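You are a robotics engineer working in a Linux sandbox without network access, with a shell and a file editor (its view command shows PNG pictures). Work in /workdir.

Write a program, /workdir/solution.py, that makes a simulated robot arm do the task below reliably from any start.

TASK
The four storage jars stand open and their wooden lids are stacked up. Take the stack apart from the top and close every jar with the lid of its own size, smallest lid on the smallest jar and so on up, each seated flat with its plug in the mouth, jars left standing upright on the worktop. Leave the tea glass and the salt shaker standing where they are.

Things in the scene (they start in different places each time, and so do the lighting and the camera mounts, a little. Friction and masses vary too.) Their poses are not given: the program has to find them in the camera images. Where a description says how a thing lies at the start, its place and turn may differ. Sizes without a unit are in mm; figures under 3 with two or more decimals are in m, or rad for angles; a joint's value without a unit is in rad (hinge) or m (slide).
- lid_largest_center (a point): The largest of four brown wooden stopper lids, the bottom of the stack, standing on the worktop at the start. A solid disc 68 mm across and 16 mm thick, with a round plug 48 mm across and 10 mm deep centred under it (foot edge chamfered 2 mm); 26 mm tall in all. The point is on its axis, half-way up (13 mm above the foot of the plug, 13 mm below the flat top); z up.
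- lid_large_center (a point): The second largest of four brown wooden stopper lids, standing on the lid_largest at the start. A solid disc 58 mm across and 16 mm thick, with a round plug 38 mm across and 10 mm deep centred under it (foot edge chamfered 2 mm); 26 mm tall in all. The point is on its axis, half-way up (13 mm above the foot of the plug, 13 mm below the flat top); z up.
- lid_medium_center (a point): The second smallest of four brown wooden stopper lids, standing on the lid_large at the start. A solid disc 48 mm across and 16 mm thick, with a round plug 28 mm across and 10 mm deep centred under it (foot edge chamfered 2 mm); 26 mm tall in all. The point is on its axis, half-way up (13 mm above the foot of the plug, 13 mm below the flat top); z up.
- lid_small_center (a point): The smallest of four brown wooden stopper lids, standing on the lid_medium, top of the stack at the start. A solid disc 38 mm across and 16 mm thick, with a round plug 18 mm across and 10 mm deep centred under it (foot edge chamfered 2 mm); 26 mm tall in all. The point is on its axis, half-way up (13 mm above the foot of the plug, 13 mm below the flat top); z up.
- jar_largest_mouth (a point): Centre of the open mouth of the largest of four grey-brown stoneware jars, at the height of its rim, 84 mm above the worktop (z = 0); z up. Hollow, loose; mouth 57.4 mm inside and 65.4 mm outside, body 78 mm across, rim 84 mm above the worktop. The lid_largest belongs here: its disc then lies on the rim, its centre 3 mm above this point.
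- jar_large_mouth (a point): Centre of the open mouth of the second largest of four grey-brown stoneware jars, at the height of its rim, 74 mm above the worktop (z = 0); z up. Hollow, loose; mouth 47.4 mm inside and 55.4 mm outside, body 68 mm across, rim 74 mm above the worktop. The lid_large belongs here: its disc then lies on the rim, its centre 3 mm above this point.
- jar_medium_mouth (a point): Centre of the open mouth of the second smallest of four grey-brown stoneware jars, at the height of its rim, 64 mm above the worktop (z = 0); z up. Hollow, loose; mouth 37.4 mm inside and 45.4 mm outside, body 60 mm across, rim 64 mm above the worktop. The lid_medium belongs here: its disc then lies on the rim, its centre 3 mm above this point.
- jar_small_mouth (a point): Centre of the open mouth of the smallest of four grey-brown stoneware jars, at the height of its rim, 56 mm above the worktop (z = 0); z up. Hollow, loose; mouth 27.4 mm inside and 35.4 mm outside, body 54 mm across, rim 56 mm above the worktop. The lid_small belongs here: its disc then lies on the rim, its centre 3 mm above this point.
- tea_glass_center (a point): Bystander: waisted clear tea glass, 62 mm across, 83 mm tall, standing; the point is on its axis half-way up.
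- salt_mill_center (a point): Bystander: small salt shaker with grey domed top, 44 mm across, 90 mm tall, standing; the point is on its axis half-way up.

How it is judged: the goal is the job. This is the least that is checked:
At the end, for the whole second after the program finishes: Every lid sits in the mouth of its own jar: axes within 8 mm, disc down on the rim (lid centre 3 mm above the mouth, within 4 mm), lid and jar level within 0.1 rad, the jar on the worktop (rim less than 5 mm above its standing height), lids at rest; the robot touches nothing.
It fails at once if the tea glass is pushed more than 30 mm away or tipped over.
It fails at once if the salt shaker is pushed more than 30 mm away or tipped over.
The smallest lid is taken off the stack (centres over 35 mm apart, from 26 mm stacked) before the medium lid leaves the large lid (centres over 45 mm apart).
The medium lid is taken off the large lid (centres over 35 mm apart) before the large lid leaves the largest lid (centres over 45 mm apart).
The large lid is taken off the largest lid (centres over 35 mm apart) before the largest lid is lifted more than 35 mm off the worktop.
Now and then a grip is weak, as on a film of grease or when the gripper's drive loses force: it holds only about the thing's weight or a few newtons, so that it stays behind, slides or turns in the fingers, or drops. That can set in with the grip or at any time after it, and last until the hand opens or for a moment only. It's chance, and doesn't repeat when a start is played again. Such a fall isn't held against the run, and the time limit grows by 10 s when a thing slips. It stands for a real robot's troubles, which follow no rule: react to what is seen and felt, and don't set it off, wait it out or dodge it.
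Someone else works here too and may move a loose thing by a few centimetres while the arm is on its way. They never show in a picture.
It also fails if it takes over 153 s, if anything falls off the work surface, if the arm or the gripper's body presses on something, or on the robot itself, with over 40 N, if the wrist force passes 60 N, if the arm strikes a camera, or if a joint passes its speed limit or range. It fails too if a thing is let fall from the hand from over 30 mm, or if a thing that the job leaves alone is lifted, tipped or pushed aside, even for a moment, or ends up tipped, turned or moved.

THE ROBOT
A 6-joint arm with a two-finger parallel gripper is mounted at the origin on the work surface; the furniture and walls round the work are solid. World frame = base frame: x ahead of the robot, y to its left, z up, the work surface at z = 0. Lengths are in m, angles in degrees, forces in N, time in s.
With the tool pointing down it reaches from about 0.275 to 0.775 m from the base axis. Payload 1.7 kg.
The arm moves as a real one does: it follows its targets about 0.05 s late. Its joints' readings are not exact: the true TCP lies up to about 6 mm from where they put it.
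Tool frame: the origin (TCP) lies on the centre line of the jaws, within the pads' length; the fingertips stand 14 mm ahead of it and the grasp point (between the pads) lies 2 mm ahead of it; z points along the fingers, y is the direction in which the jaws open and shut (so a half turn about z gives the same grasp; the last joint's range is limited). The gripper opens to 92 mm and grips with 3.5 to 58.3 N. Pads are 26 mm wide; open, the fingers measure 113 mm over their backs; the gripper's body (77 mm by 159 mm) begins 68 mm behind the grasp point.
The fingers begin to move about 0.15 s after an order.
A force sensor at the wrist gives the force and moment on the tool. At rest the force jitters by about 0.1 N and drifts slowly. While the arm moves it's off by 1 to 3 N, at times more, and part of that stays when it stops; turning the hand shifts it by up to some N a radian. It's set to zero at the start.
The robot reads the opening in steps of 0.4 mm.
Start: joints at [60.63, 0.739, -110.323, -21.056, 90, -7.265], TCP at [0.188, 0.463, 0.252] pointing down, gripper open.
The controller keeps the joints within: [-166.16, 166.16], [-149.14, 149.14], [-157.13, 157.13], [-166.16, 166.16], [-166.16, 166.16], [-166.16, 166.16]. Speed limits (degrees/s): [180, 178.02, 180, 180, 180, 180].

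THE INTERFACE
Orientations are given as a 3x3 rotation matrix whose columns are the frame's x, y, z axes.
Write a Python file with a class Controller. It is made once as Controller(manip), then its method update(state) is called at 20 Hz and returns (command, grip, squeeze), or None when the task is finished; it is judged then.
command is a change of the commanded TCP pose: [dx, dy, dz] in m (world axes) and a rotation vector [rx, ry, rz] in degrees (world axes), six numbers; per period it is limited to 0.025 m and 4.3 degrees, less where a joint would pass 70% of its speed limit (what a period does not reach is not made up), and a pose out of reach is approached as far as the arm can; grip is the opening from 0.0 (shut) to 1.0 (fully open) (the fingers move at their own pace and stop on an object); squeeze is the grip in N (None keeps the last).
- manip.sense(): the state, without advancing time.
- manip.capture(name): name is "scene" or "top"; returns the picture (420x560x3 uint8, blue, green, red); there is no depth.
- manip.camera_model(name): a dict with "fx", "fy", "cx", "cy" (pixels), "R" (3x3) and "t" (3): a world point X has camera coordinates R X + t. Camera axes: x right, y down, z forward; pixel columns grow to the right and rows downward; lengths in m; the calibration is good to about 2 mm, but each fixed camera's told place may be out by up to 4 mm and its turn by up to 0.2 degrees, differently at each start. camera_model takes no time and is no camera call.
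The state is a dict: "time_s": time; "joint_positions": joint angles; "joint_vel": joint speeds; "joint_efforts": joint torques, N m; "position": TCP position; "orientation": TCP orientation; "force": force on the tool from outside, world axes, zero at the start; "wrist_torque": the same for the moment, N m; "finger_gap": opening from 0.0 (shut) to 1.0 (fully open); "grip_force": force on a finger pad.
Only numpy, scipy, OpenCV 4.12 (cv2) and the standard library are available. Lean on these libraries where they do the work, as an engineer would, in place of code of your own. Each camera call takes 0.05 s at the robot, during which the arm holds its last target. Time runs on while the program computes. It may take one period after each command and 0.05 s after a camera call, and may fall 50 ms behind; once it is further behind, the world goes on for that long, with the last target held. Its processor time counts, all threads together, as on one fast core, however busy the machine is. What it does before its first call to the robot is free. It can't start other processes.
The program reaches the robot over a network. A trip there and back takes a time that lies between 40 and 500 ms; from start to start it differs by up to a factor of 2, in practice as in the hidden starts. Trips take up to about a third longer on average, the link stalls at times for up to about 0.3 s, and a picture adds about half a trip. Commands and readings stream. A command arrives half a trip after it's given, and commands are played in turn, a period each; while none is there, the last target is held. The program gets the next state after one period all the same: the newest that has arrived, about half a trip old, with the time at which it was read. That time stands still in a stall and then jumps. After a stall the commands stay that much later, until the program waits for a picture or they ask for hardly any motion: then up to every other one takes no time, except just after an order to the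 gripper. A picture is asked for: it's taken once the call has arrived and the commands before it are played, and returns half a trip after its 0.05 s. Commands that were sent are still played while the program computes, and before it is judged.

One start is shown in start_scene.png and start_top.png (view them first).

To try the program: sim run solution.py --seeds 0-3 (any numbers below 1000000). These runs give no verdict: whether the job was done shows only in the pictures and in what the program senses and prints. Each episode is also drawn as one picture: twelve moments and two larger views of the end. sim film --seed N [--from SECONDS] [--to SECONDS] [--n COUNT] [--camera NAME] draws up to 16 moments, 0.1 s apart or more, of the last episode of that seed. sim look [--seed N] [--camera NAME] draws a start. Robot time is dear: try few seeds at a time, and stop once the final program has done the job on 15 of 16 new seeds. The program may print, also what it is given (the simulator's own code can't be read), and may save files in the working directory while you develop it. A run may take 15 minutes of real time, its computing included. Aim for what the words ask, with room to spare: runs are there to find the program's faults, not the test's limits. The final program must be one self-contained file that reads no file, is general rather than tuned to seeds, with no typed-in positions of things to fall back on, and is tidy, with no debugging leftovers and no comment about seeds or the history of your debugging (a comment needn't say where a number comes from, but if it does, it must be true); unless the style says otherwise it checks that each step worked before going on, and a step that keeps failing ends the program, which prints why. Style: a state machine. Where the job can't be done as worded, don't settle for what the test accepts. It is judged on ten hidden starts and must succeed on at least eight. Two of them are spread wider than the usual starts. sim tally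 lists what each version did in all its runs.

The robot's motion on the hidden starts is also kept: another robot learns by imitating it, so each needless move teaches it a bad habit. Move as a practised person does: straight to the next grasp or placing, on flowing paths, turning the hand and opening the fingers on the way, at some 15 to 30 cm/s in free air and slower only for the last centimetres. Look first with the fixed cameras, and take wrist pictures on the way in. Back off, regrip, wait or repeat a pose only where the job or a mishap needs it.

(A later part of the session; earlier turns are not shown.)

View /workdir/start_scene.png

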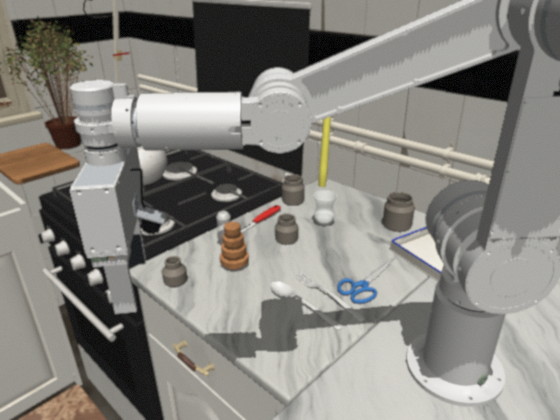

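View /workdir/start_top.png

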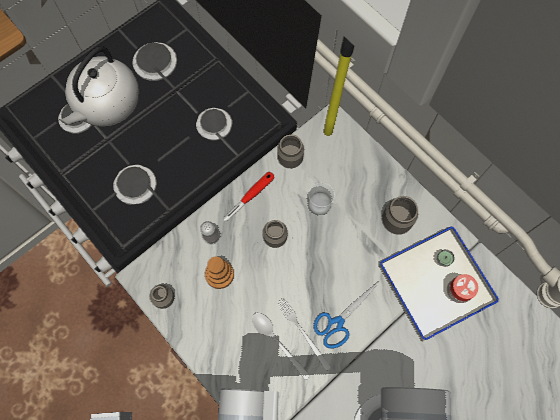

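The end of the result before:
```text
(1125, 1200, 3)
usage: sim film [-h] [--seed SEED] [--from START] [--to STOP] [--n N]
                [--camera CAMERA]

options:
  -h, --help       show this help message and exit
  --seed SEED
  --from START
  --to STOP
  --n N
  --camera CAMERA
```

```bash
cd /workdir && sim run solution.py --seeds 104-115 | tee -a final.txt | grep -v drawn
```

```text
seed 104: ran (33.98 s, 0.41 s of it while the program computed)
  peaks (forces smoothed over 0.04 s; joint_speed as a share of its limit): {'wrist_N': 18.44, 'joint_speed': 0.35}
  printed:
    28.2 s, largest lid: its jar isn't seen where it was
    All four jars are closed.
seed 105: ran (33.85 s, 0.42 s of it while the program computed)
  peaks (forces smoothed over 0.04 s; joint_speed as a share of its limit): {'wrist_N': 15.35, 'joint_speed': 0.48}; upsets: ['jar_largest was moved 29 mm at 12.1 s']
  printed:
    All four jars are closed.
seed 106: ran (31.51 s, 0.61 s of it while the program computed)
  peaks (forces smoothed over 0.04 s; joint_speed as a share of its limit): {'wrist_N': 13.41, 'joint_speed': 0.36}
  printed:
    All four jars are closed.
seed 107: ran (33.94 s, 0.34 s of it while the program computed)
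  peaks (forces smoothed over 0.04 s; joint_speed as a share of its limit): {'wrist_N': 9.91, 'joint_speed': 0.3}
  printed:
    All four jars are closed.
seed 108: ran (33.41 s, 0.46 s of it while the program computed)
  peaks (forces smoothed over 0.04 s; joint_speed as a share of its limit): {'wrist_N': 11.32, 'joint_speed': 0.32}; upsets: ['jar_largest was moved 27 mm at 3.6 s']
  printed:
    All four jars are closed.
seed 109: ran (32.9 s, 0.54 s of it while the program computed)
  peaks (forces smoothed over 0.04 s; joint_speed as a share of its limit): {'wrist_N': 7.42, 'joint_speed': 0.4}
  printed:
    All four jars are closed.
seed 110: ran (28.22 s, 0.52 s of it while the program computed)
  peaks (forces smoothed over 0.04 s; joint_speed as a share of its limit): {'wrist_N': 8.2, 'joint_speed': 0.46}
  printed:
    All four jars are closed.
seed 111: ran (32.58 s, 0.55 s of it while the program computed)
  peaks (forces smoothed over 0.04 s; joint_speed as a share of its limit): {'wrist_N': 11.45, 'joint_speed': 0.5}
  printed:
    All four jars are closed.
seed 112: ran (29.18 s, 0.44 s of it while the program computed)
  peaks (forces smoothed over 0.04 s; joint_speed as a share of its limit): {'wrist_N': 11.16, 'joint_speed': 0.42}
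  printed:
    All four jars are closed.
seed 113: ran (31.51 s, 0.41 s of it while the program computed)
  peaks (forces smoothed over 0.04 s; joint_speed as a share of its limit): {'wrist_N': 13.15, 'joint_speed': 0.3}
  printed:
    17.3 s, large lid: it slipped from the fingers
    All four jars are closed.
seed 114: ran (31.68 s, 0.44 s of it while the program computed)
  peaks (forces smoothed over 0.04 s; joint_speed as a share of its limit): {'wrist_N': 12.54, 'joint_speed': 0.29}
  printed:
    All four jars are closed.
seed 115: ran (32.26 s, 0.38 s of it while the program computed)
  peaks (forces smoothed over 0.04 s; joint_speed as a share of its limit): {'wrist_N': 17.78, 'joint_speed': 0.28}
  printed:
    All four jars are closed.
12 run
```

```bash
cd /workdir && python3 - <<'E'
import cv2,numpy as np
for g in range(4):
    rows=[]
    for s in range(100+4*g,104+4*g):
        im=cv2.imread(f'pics/film_60_{s}.png')[675:]
        top=im[110:380,110:470]; sc=im[195:360,720:1020]
        top=cv2.resize(top,None,fx=495/270,fy=495/270,interpolation=cv2.INTER_CUBIC)
        sc=cv2.resize(sc,None,fx=3,fy=3,interpolation=cv2.INTER_CUBIC)
        r=np.hstack([top,sc]); r=(255*(r/255.)**0.75).astype(np.uint8)
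        cv2.putText(r,str(s),(5,25),0,0.9,(0,255,255),2); rows.append(r)
    cv2.imwrite(f'pics/end{g}.png',np.vstack(rows))
E
sim tally | tail -3
```

View /workdir/pics/end0.png

View /workdir/pics/end1.png

View /workdir/pics/end2.png

View /workdir/pics/end3.png

```text
version 8, dev.py: 2 runs, on seeds 28-29; peak wrist force 18 N, highest fall 1 mm, largest shift of a thing to be left alone 2 mm
version 9, dev.py: 2 runs, on seeds 23-24; peak wrist force 30 N, highest fall 87 mm, largest shift of a thing to be left alone 2 mm
version 10, solution.py as it stands: 16 runs, on seeds 100-115; peak wrist force 19 N, highest fall 1 mm, largest shift of a thing to be left alone 2 mm
[ WARN:0@0.558] global loadsave.cpp:275 findDecoder imread_('pics/film_60_104.png'): can't open/read file: check file path/integrity
Traceback (most recent call last):
  File "<stdin>", line 5, in <module>
TypeError: 'NoneType' object is not subscriptable
```

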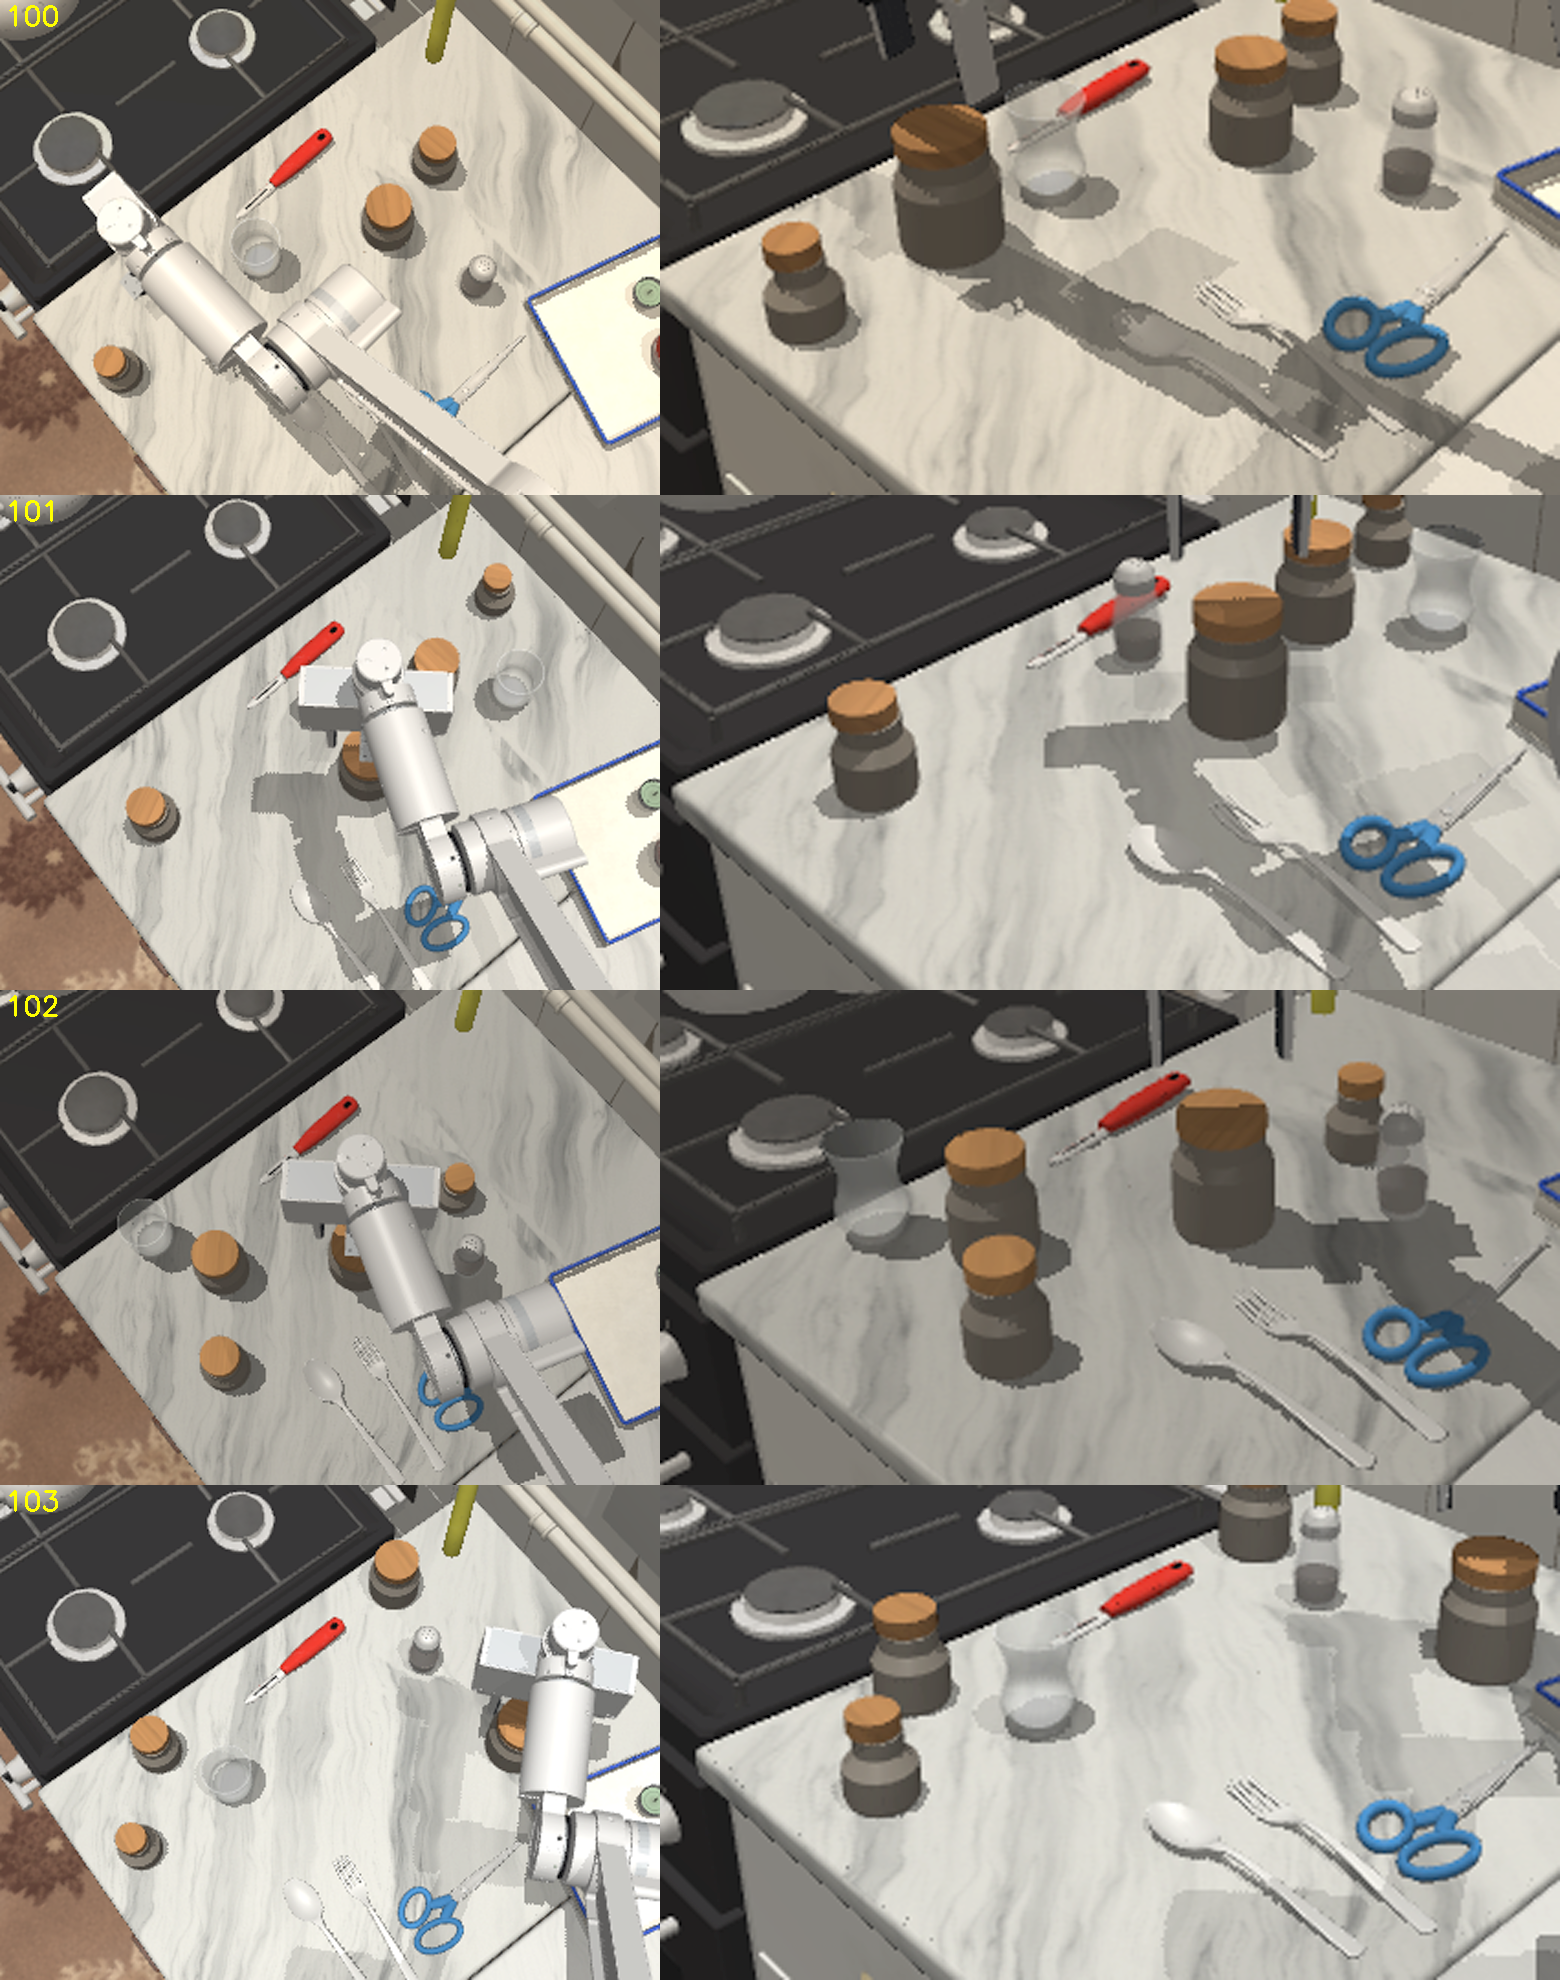

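```text
The path /workdir/pics/end1.png does not exist. Please provide a valid path.
```

```text
The path /workdir/pics/end2.png does not exist. Please provide a valid path.
```

```text
The path /workdir/pics/end3.png does not exist. Please provide a valid path.
```

```bash
cd /workdir && python3 - <<'E'
import cv2,numpy as np,re
files={int(a):b for a,b in re.findall(r'seed (\d+) drawn, picture: (\S+)',open('final.txt').read())}
print(files)
def row(s):
    im=cv2.imread(files[s])[675:]
    top=im[110:380,110:470]; sc=im[170:350,720:1020]
    top=cv2.resize(top,None,fx=2,fy=2,interpolation=cv2.INTER_CUBIC)
    sc=cv2.resize(sc,None,fx=3,fy=3,interpolation=cv2.INTER_CUBIC)
    r=np.hstack([top,sc]); r=(255*(r/255.)**0.75).astype(np.uint8)
    cv2.putText(r,str(s),(5,25),0,0.9,(0,255,255),2); return r
S=[100,101,103]+[s for s in range(104,116) if s in files]
for g in range(0,len(S),3): cv2.imwrite(f'pics/end{g//3}.png',np.vstack([row(s) for s in S[g:g+3]]))
E
tail -15 final.txt
```

```text
{100: '/workdir/pics/film_60_100.png', 101: '/workdir/pics/film_60_101.png', 102: '/workdir/pics/film_60_102.png', 103: '/workdir/pics/film_60_103.png', 104: '/workdir/pics/film_72_104.png', 105: '/workdir/pics/film_72_105.png', 106: '/workdir/pics/film_72_106.png', 107: '/workdir/pics/film_72_107.png', 108: '/workdir/pics/film_72_108.png', 109: '/workdir/pics/film_72_109.png', 110: '/workdir/pics/film_72_110.png', 111: '/workdir/pics/film_72_111.png', 112: '/workdir/pics/film_72_112.png', 113: '/workdir/pics/film_72_113.png', 114: '/workdir/pics/film_72_114.png', 115: '/workdir/pics/film_72_115.png'}
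  printed:
    All four jars are closed.
seed 104 drawn, picture: /workdir/pics/film_72_104.png
seed 105 drawn, picture: /workdir/pics/film_72_105.png
seed 106 drawn, picture: /workdir/pics/film_72_106.png
seed 107 drawn, picture: /workdir/pics/film_72_107.png
seed 108 drawn, picture: /workdir/pics/film_72_108.png
seed 109 drawn, picture: /workdir/pics/film_72_109.png
seed 110 drawn, picture: /workdir/pics/film_72_110.png
seed 111 drawn, picture: /workdir/pics/film_72_111.png
seed 112 drawn, picture: /workdir/pics/film_72_112.png
seed 113 drawn, picture: /workdir/pics/film_72_113.png
seed 114 drawn, picture: /workdir/pics/film_72_114.png
seed 115 drawn, picture: /workdir/pics/film_72_115.png
12 run
```

View /workdir/pics/end0.png

View /workdir/pics/end1.png

View /workdir/pics/end2.png

View /workdir/pics/end3.png

View /workdir/pics/end4.png

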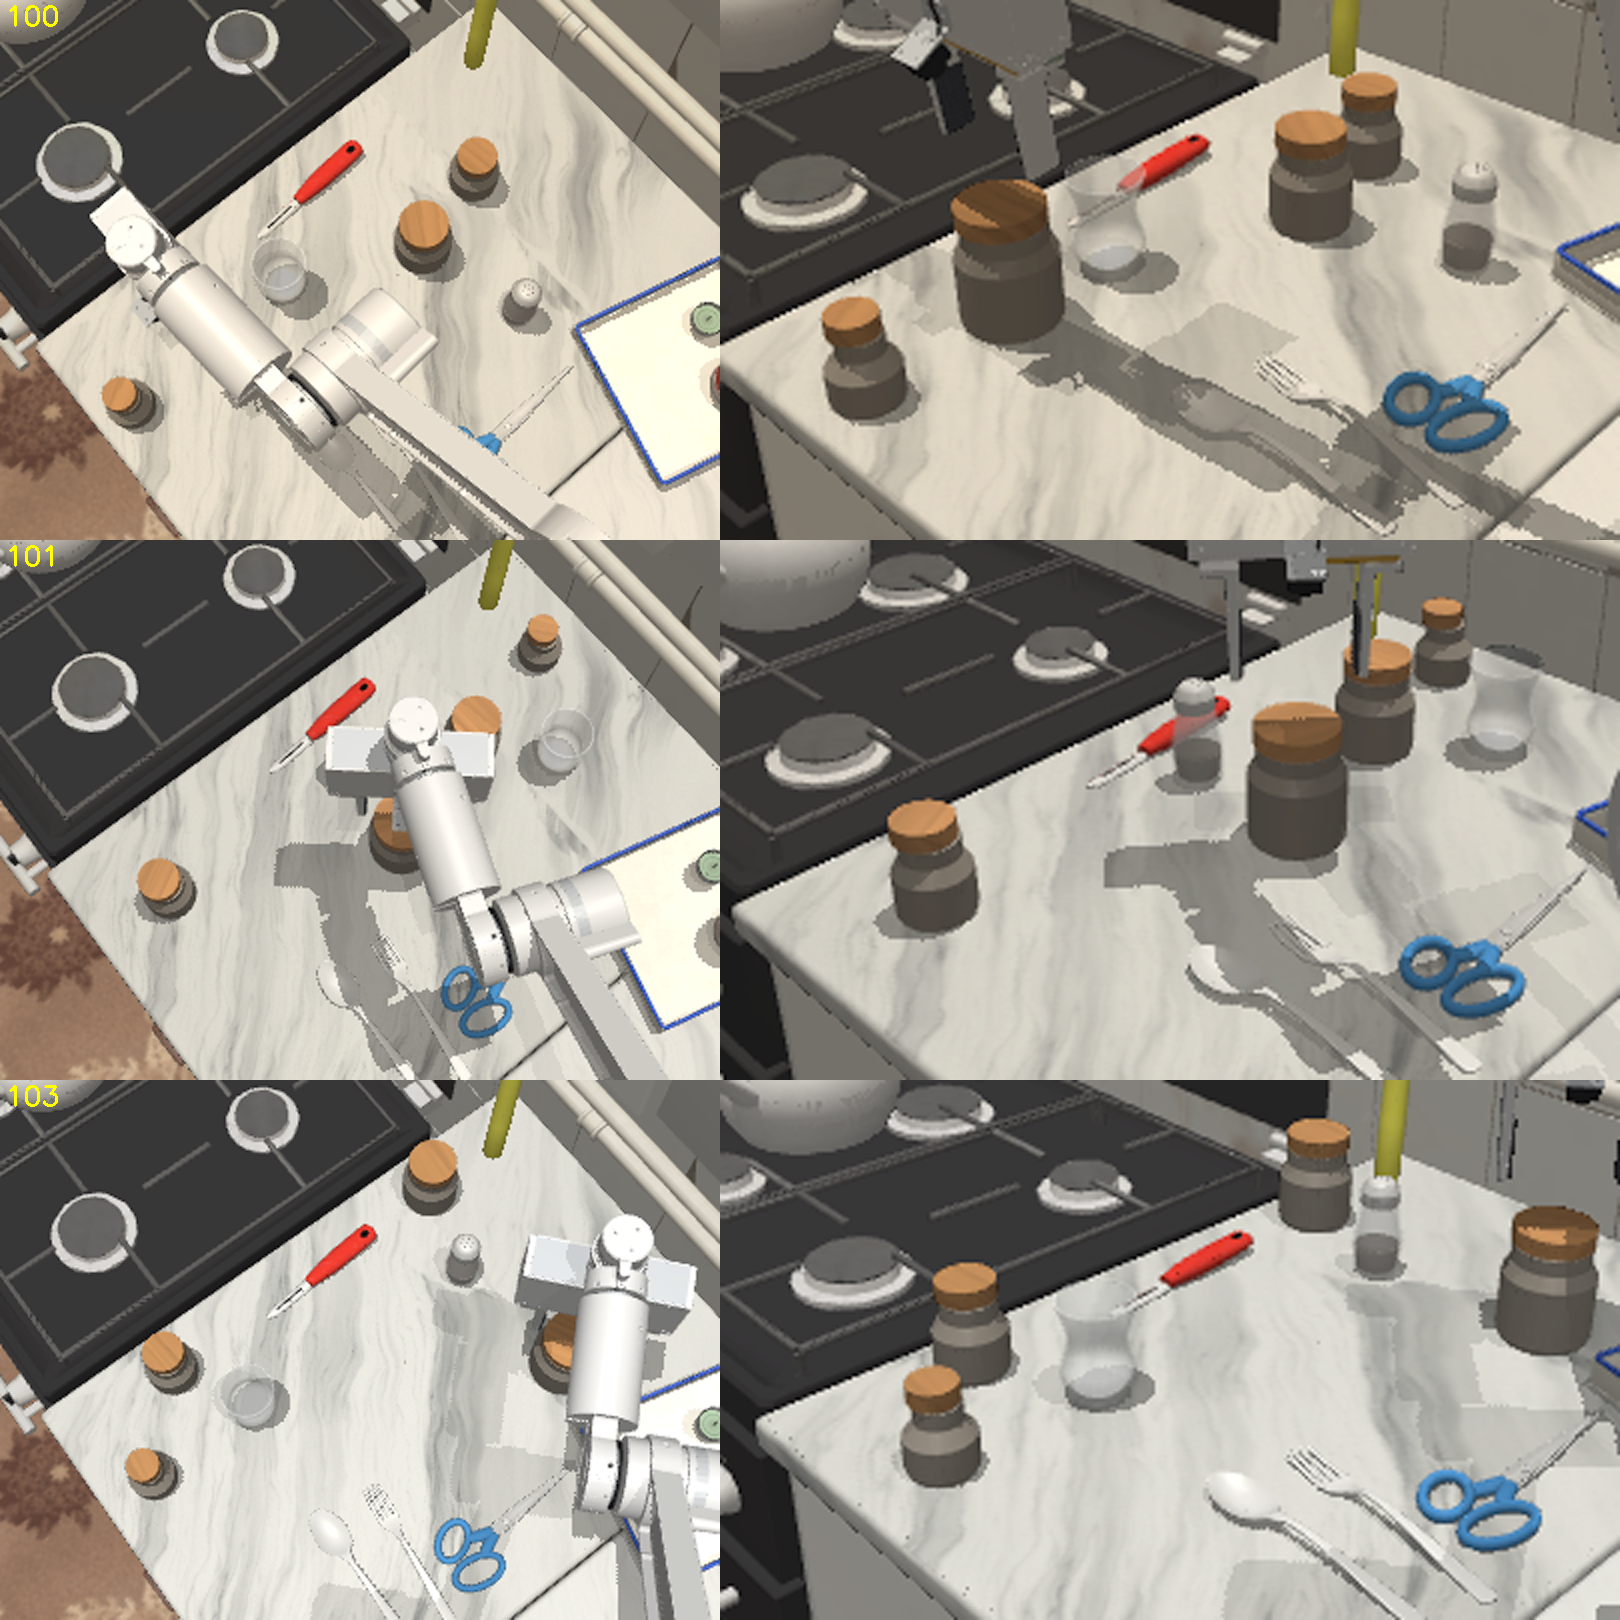

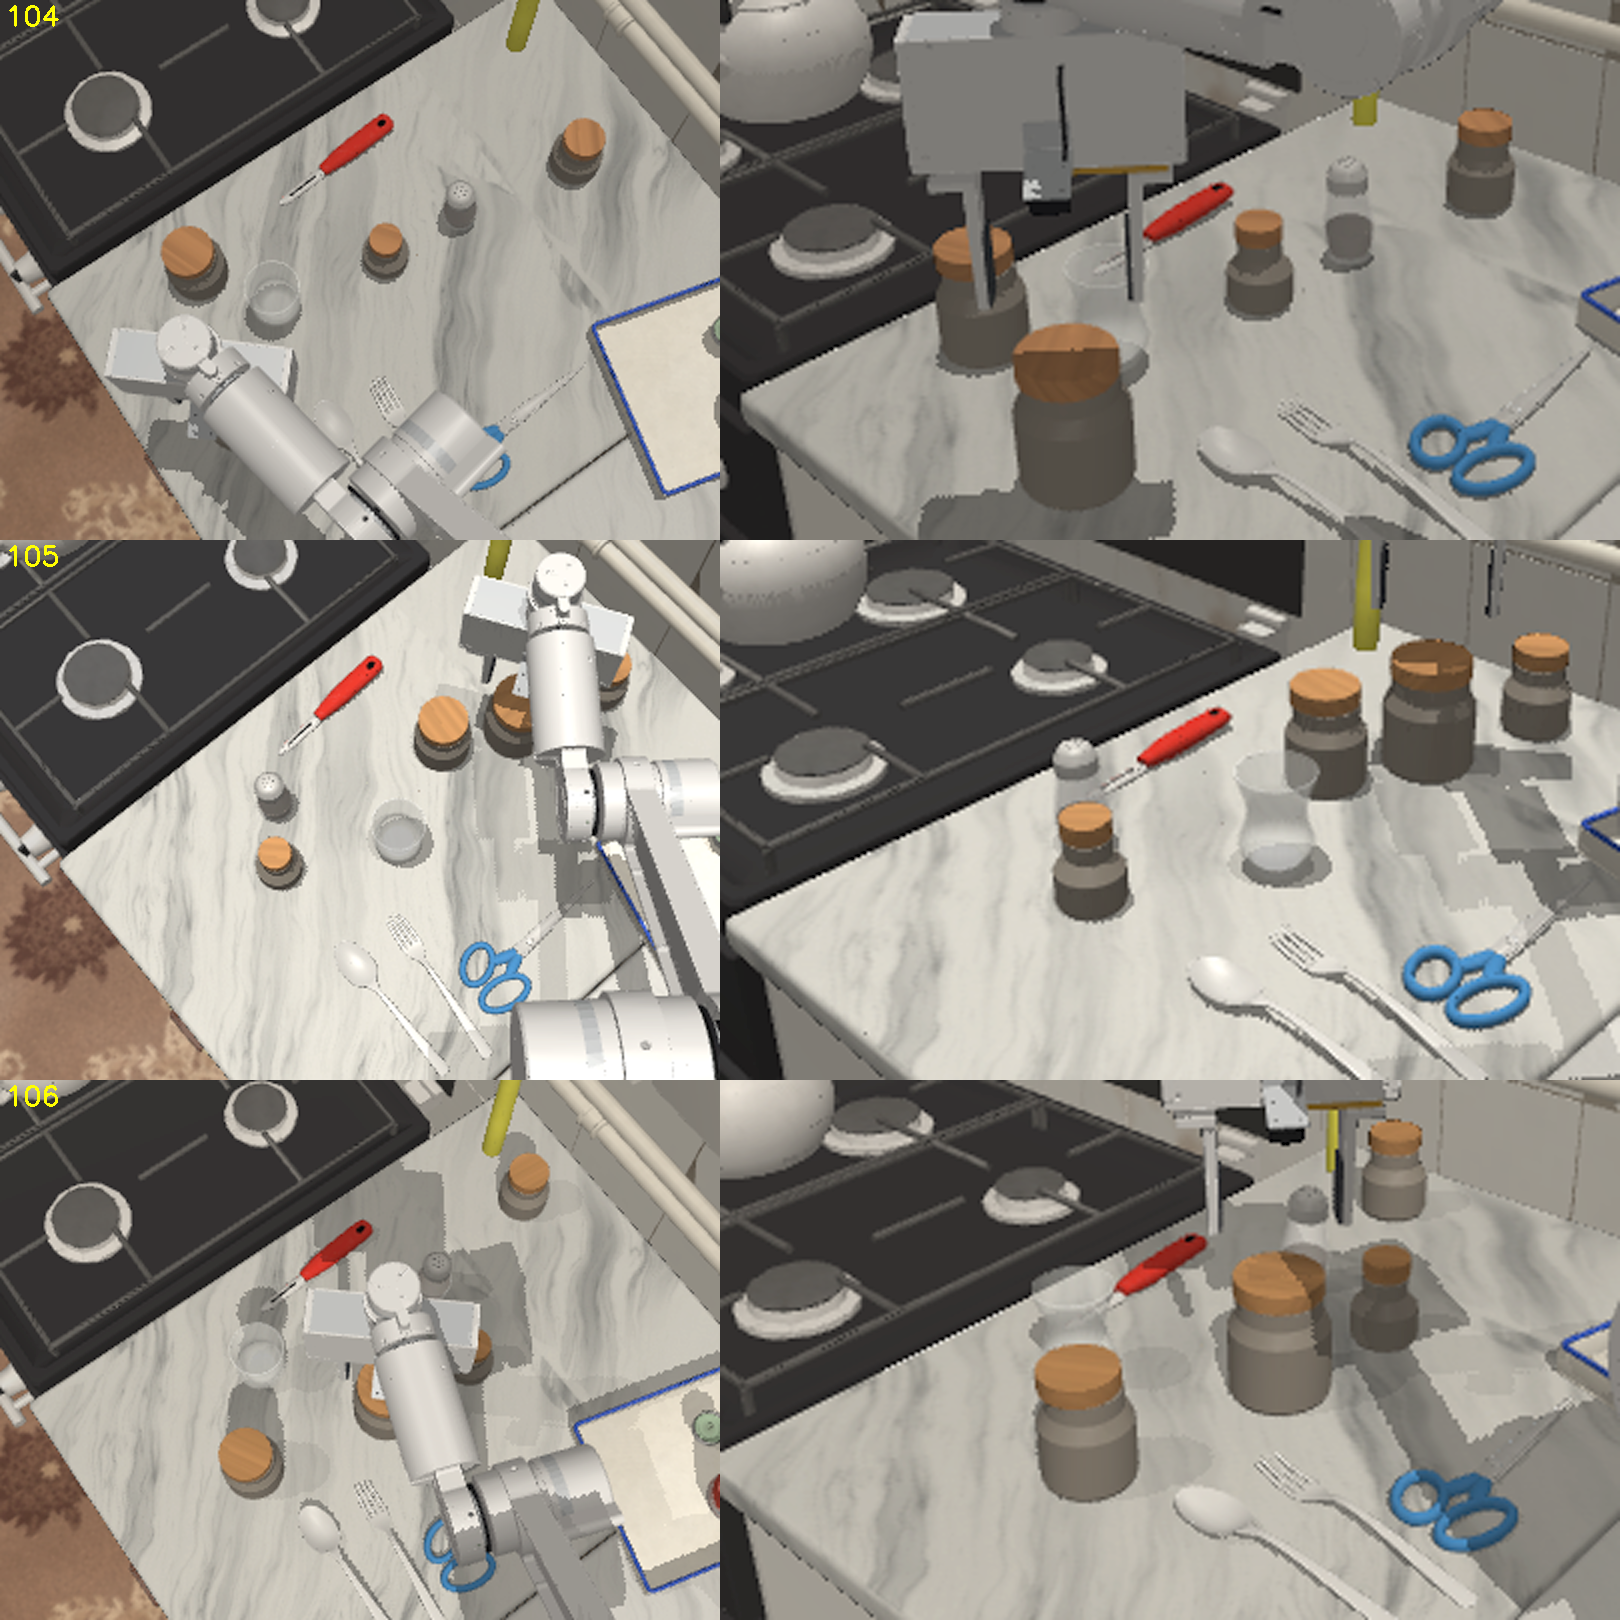

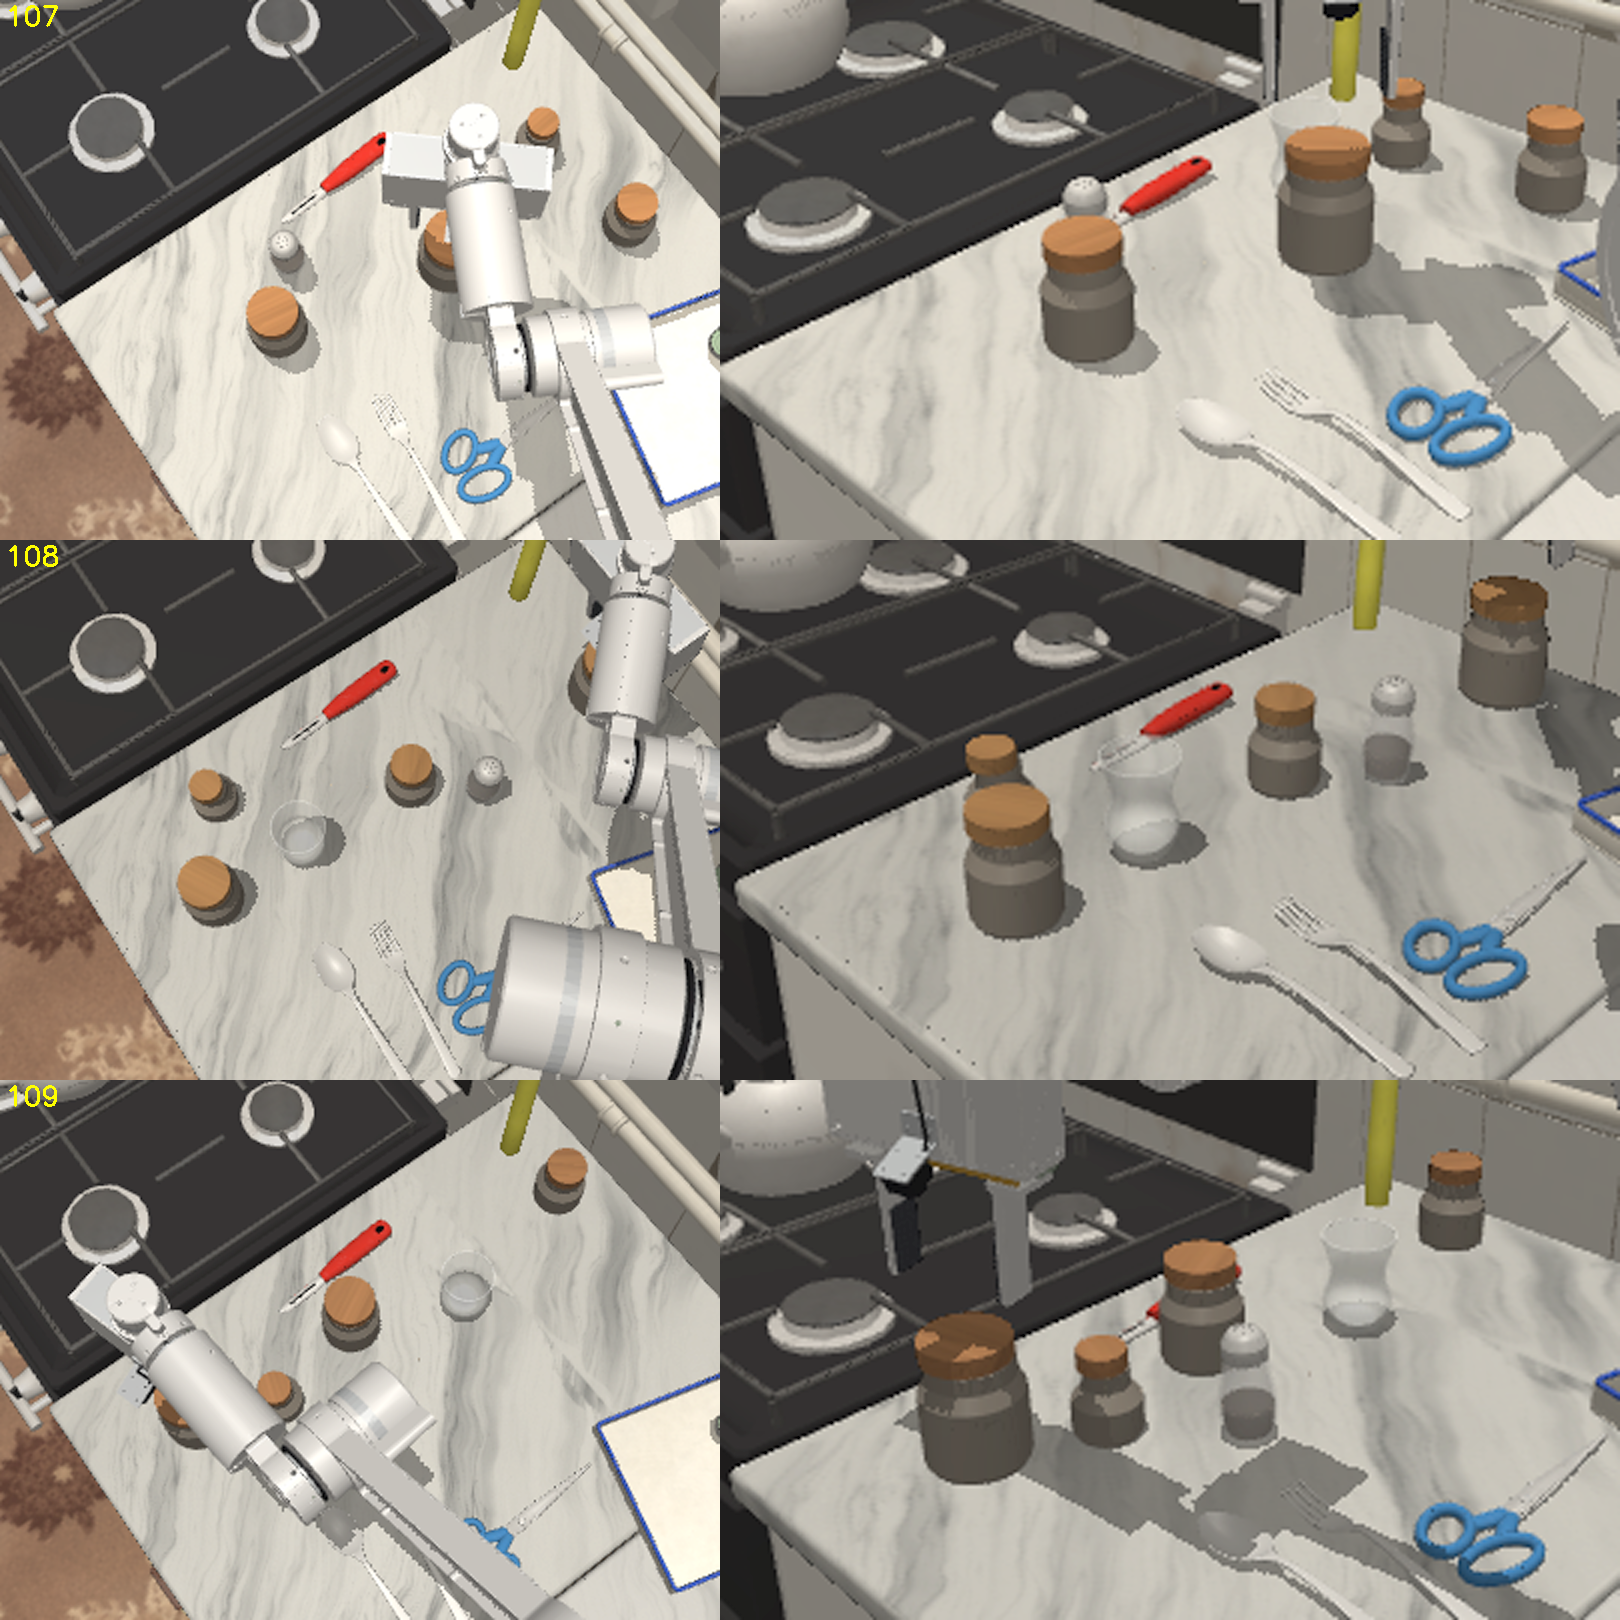

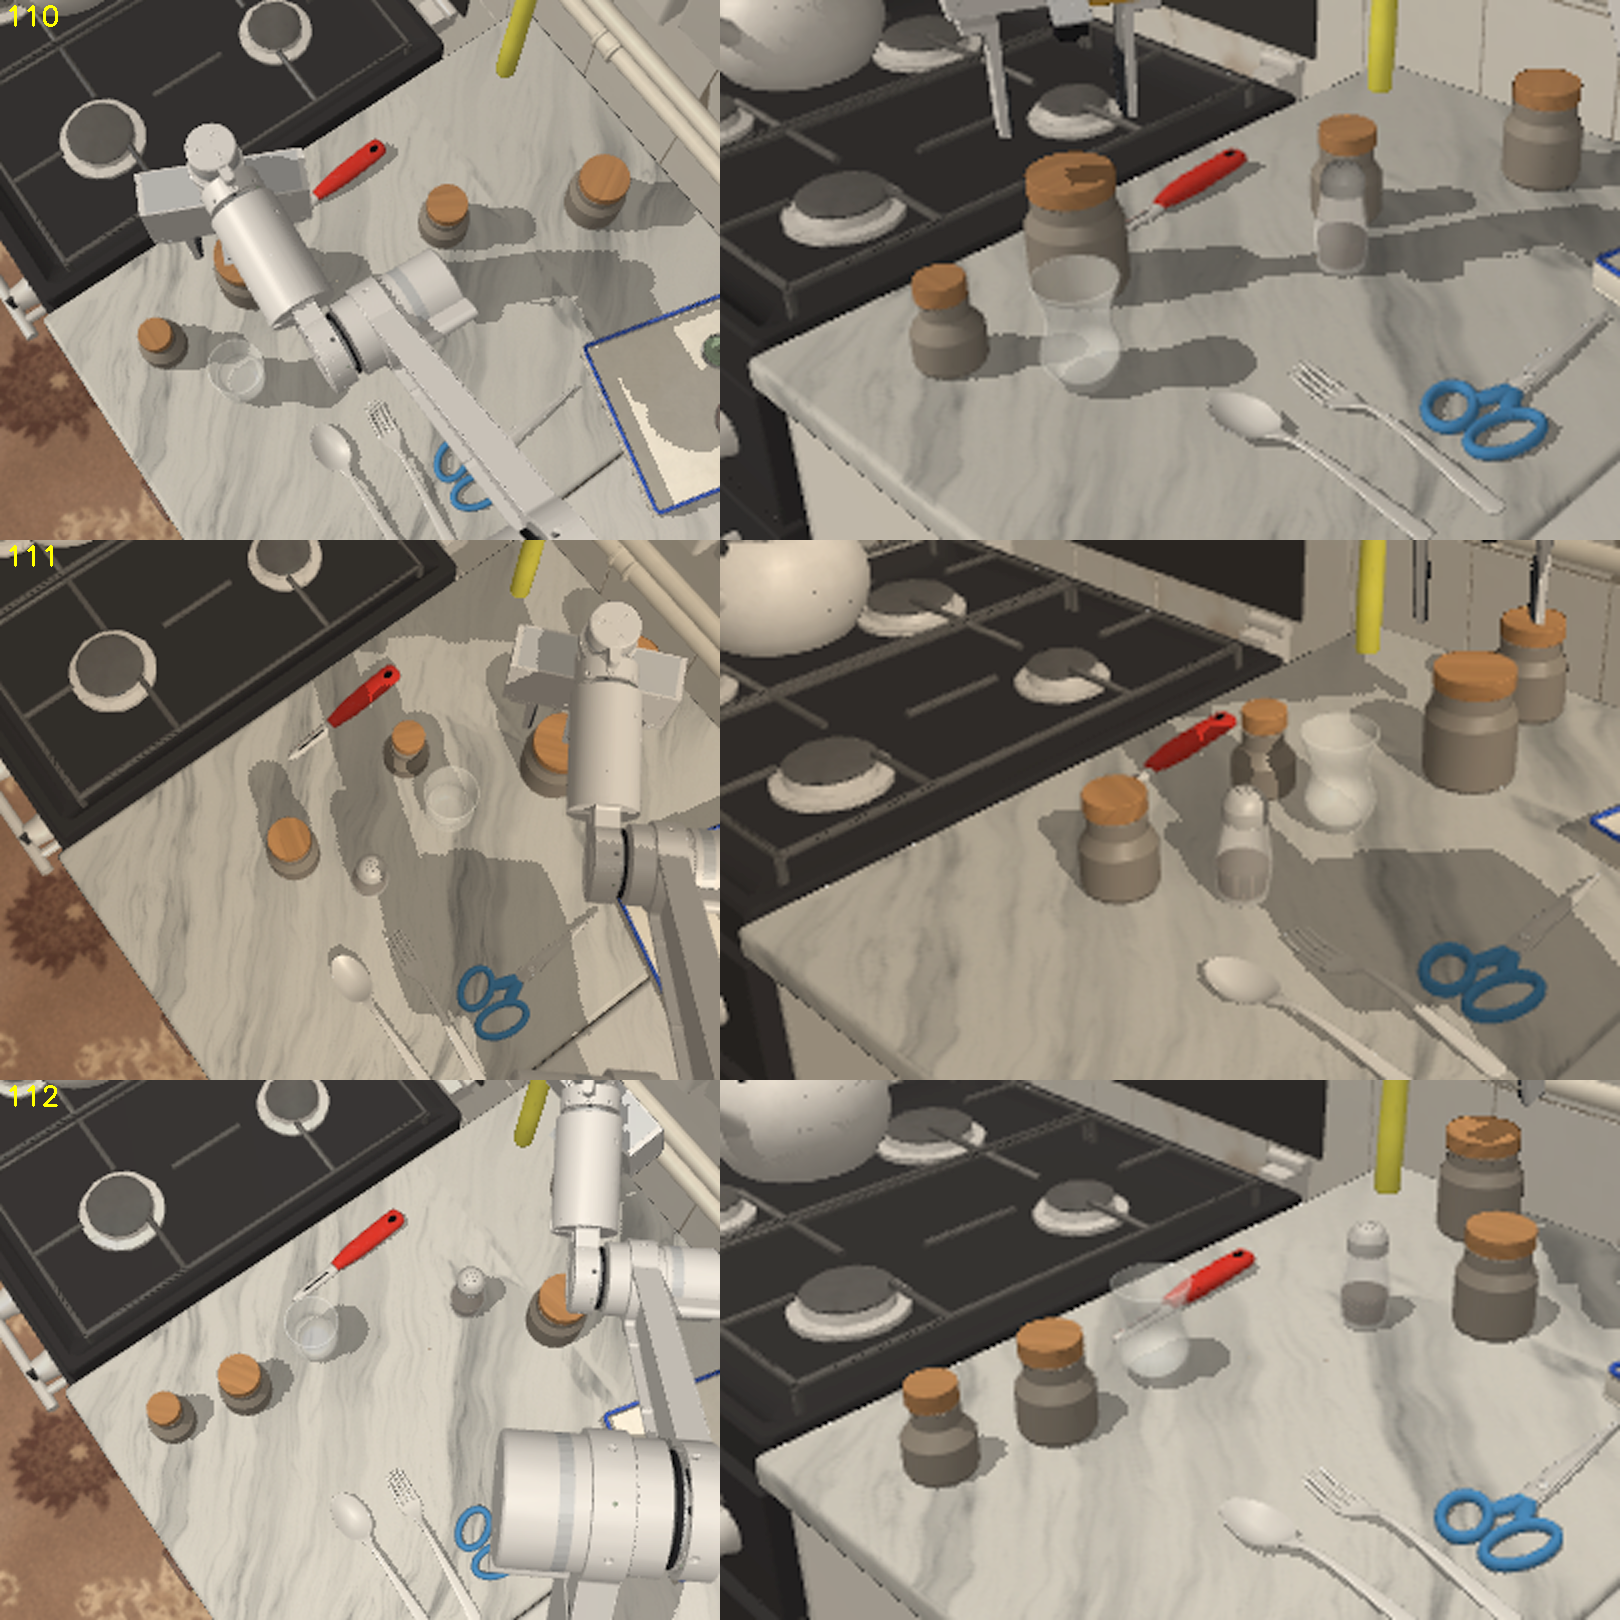

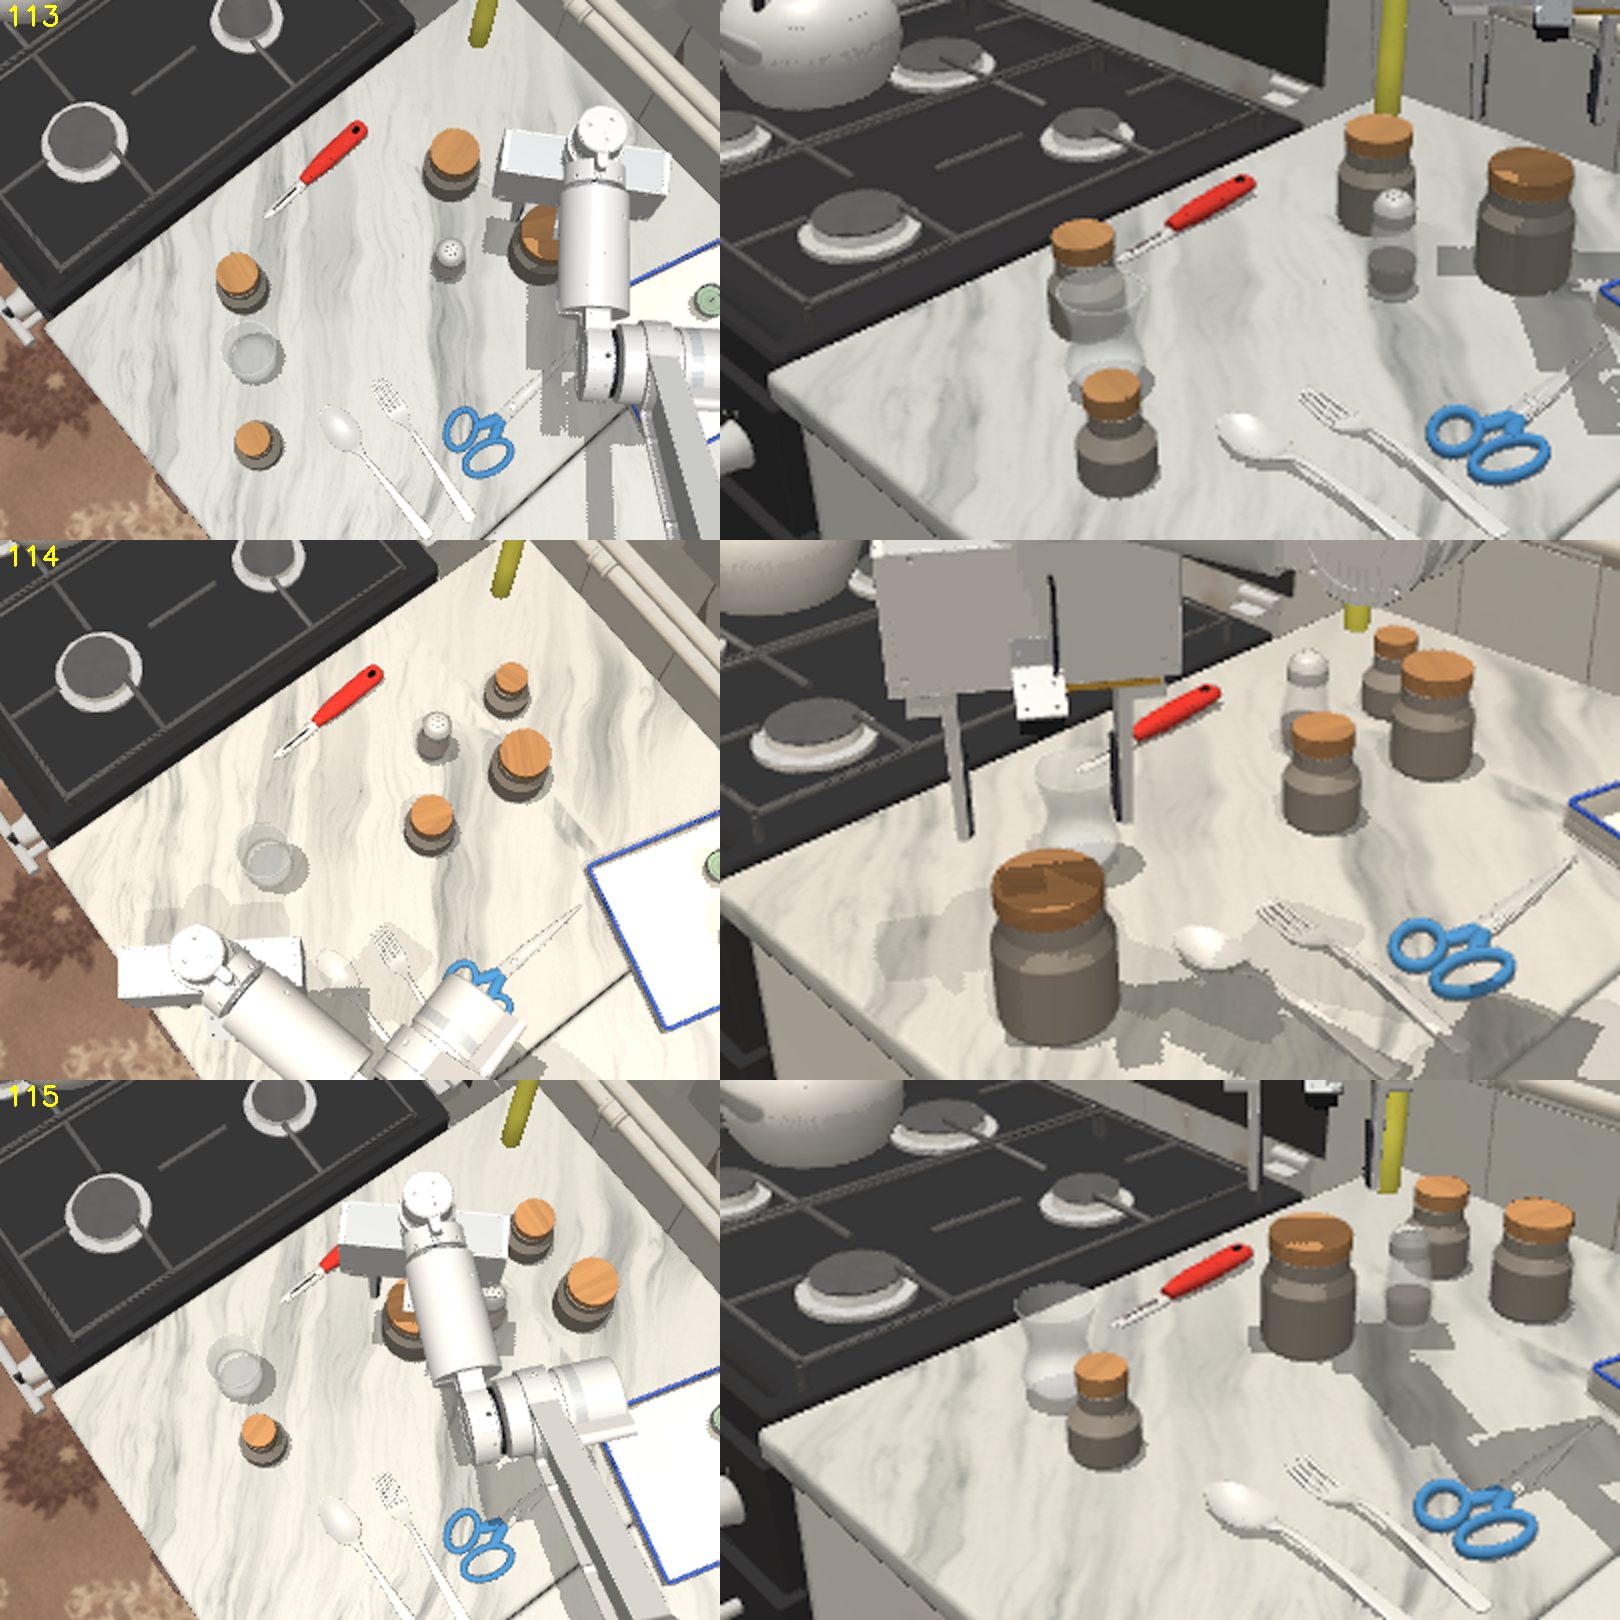

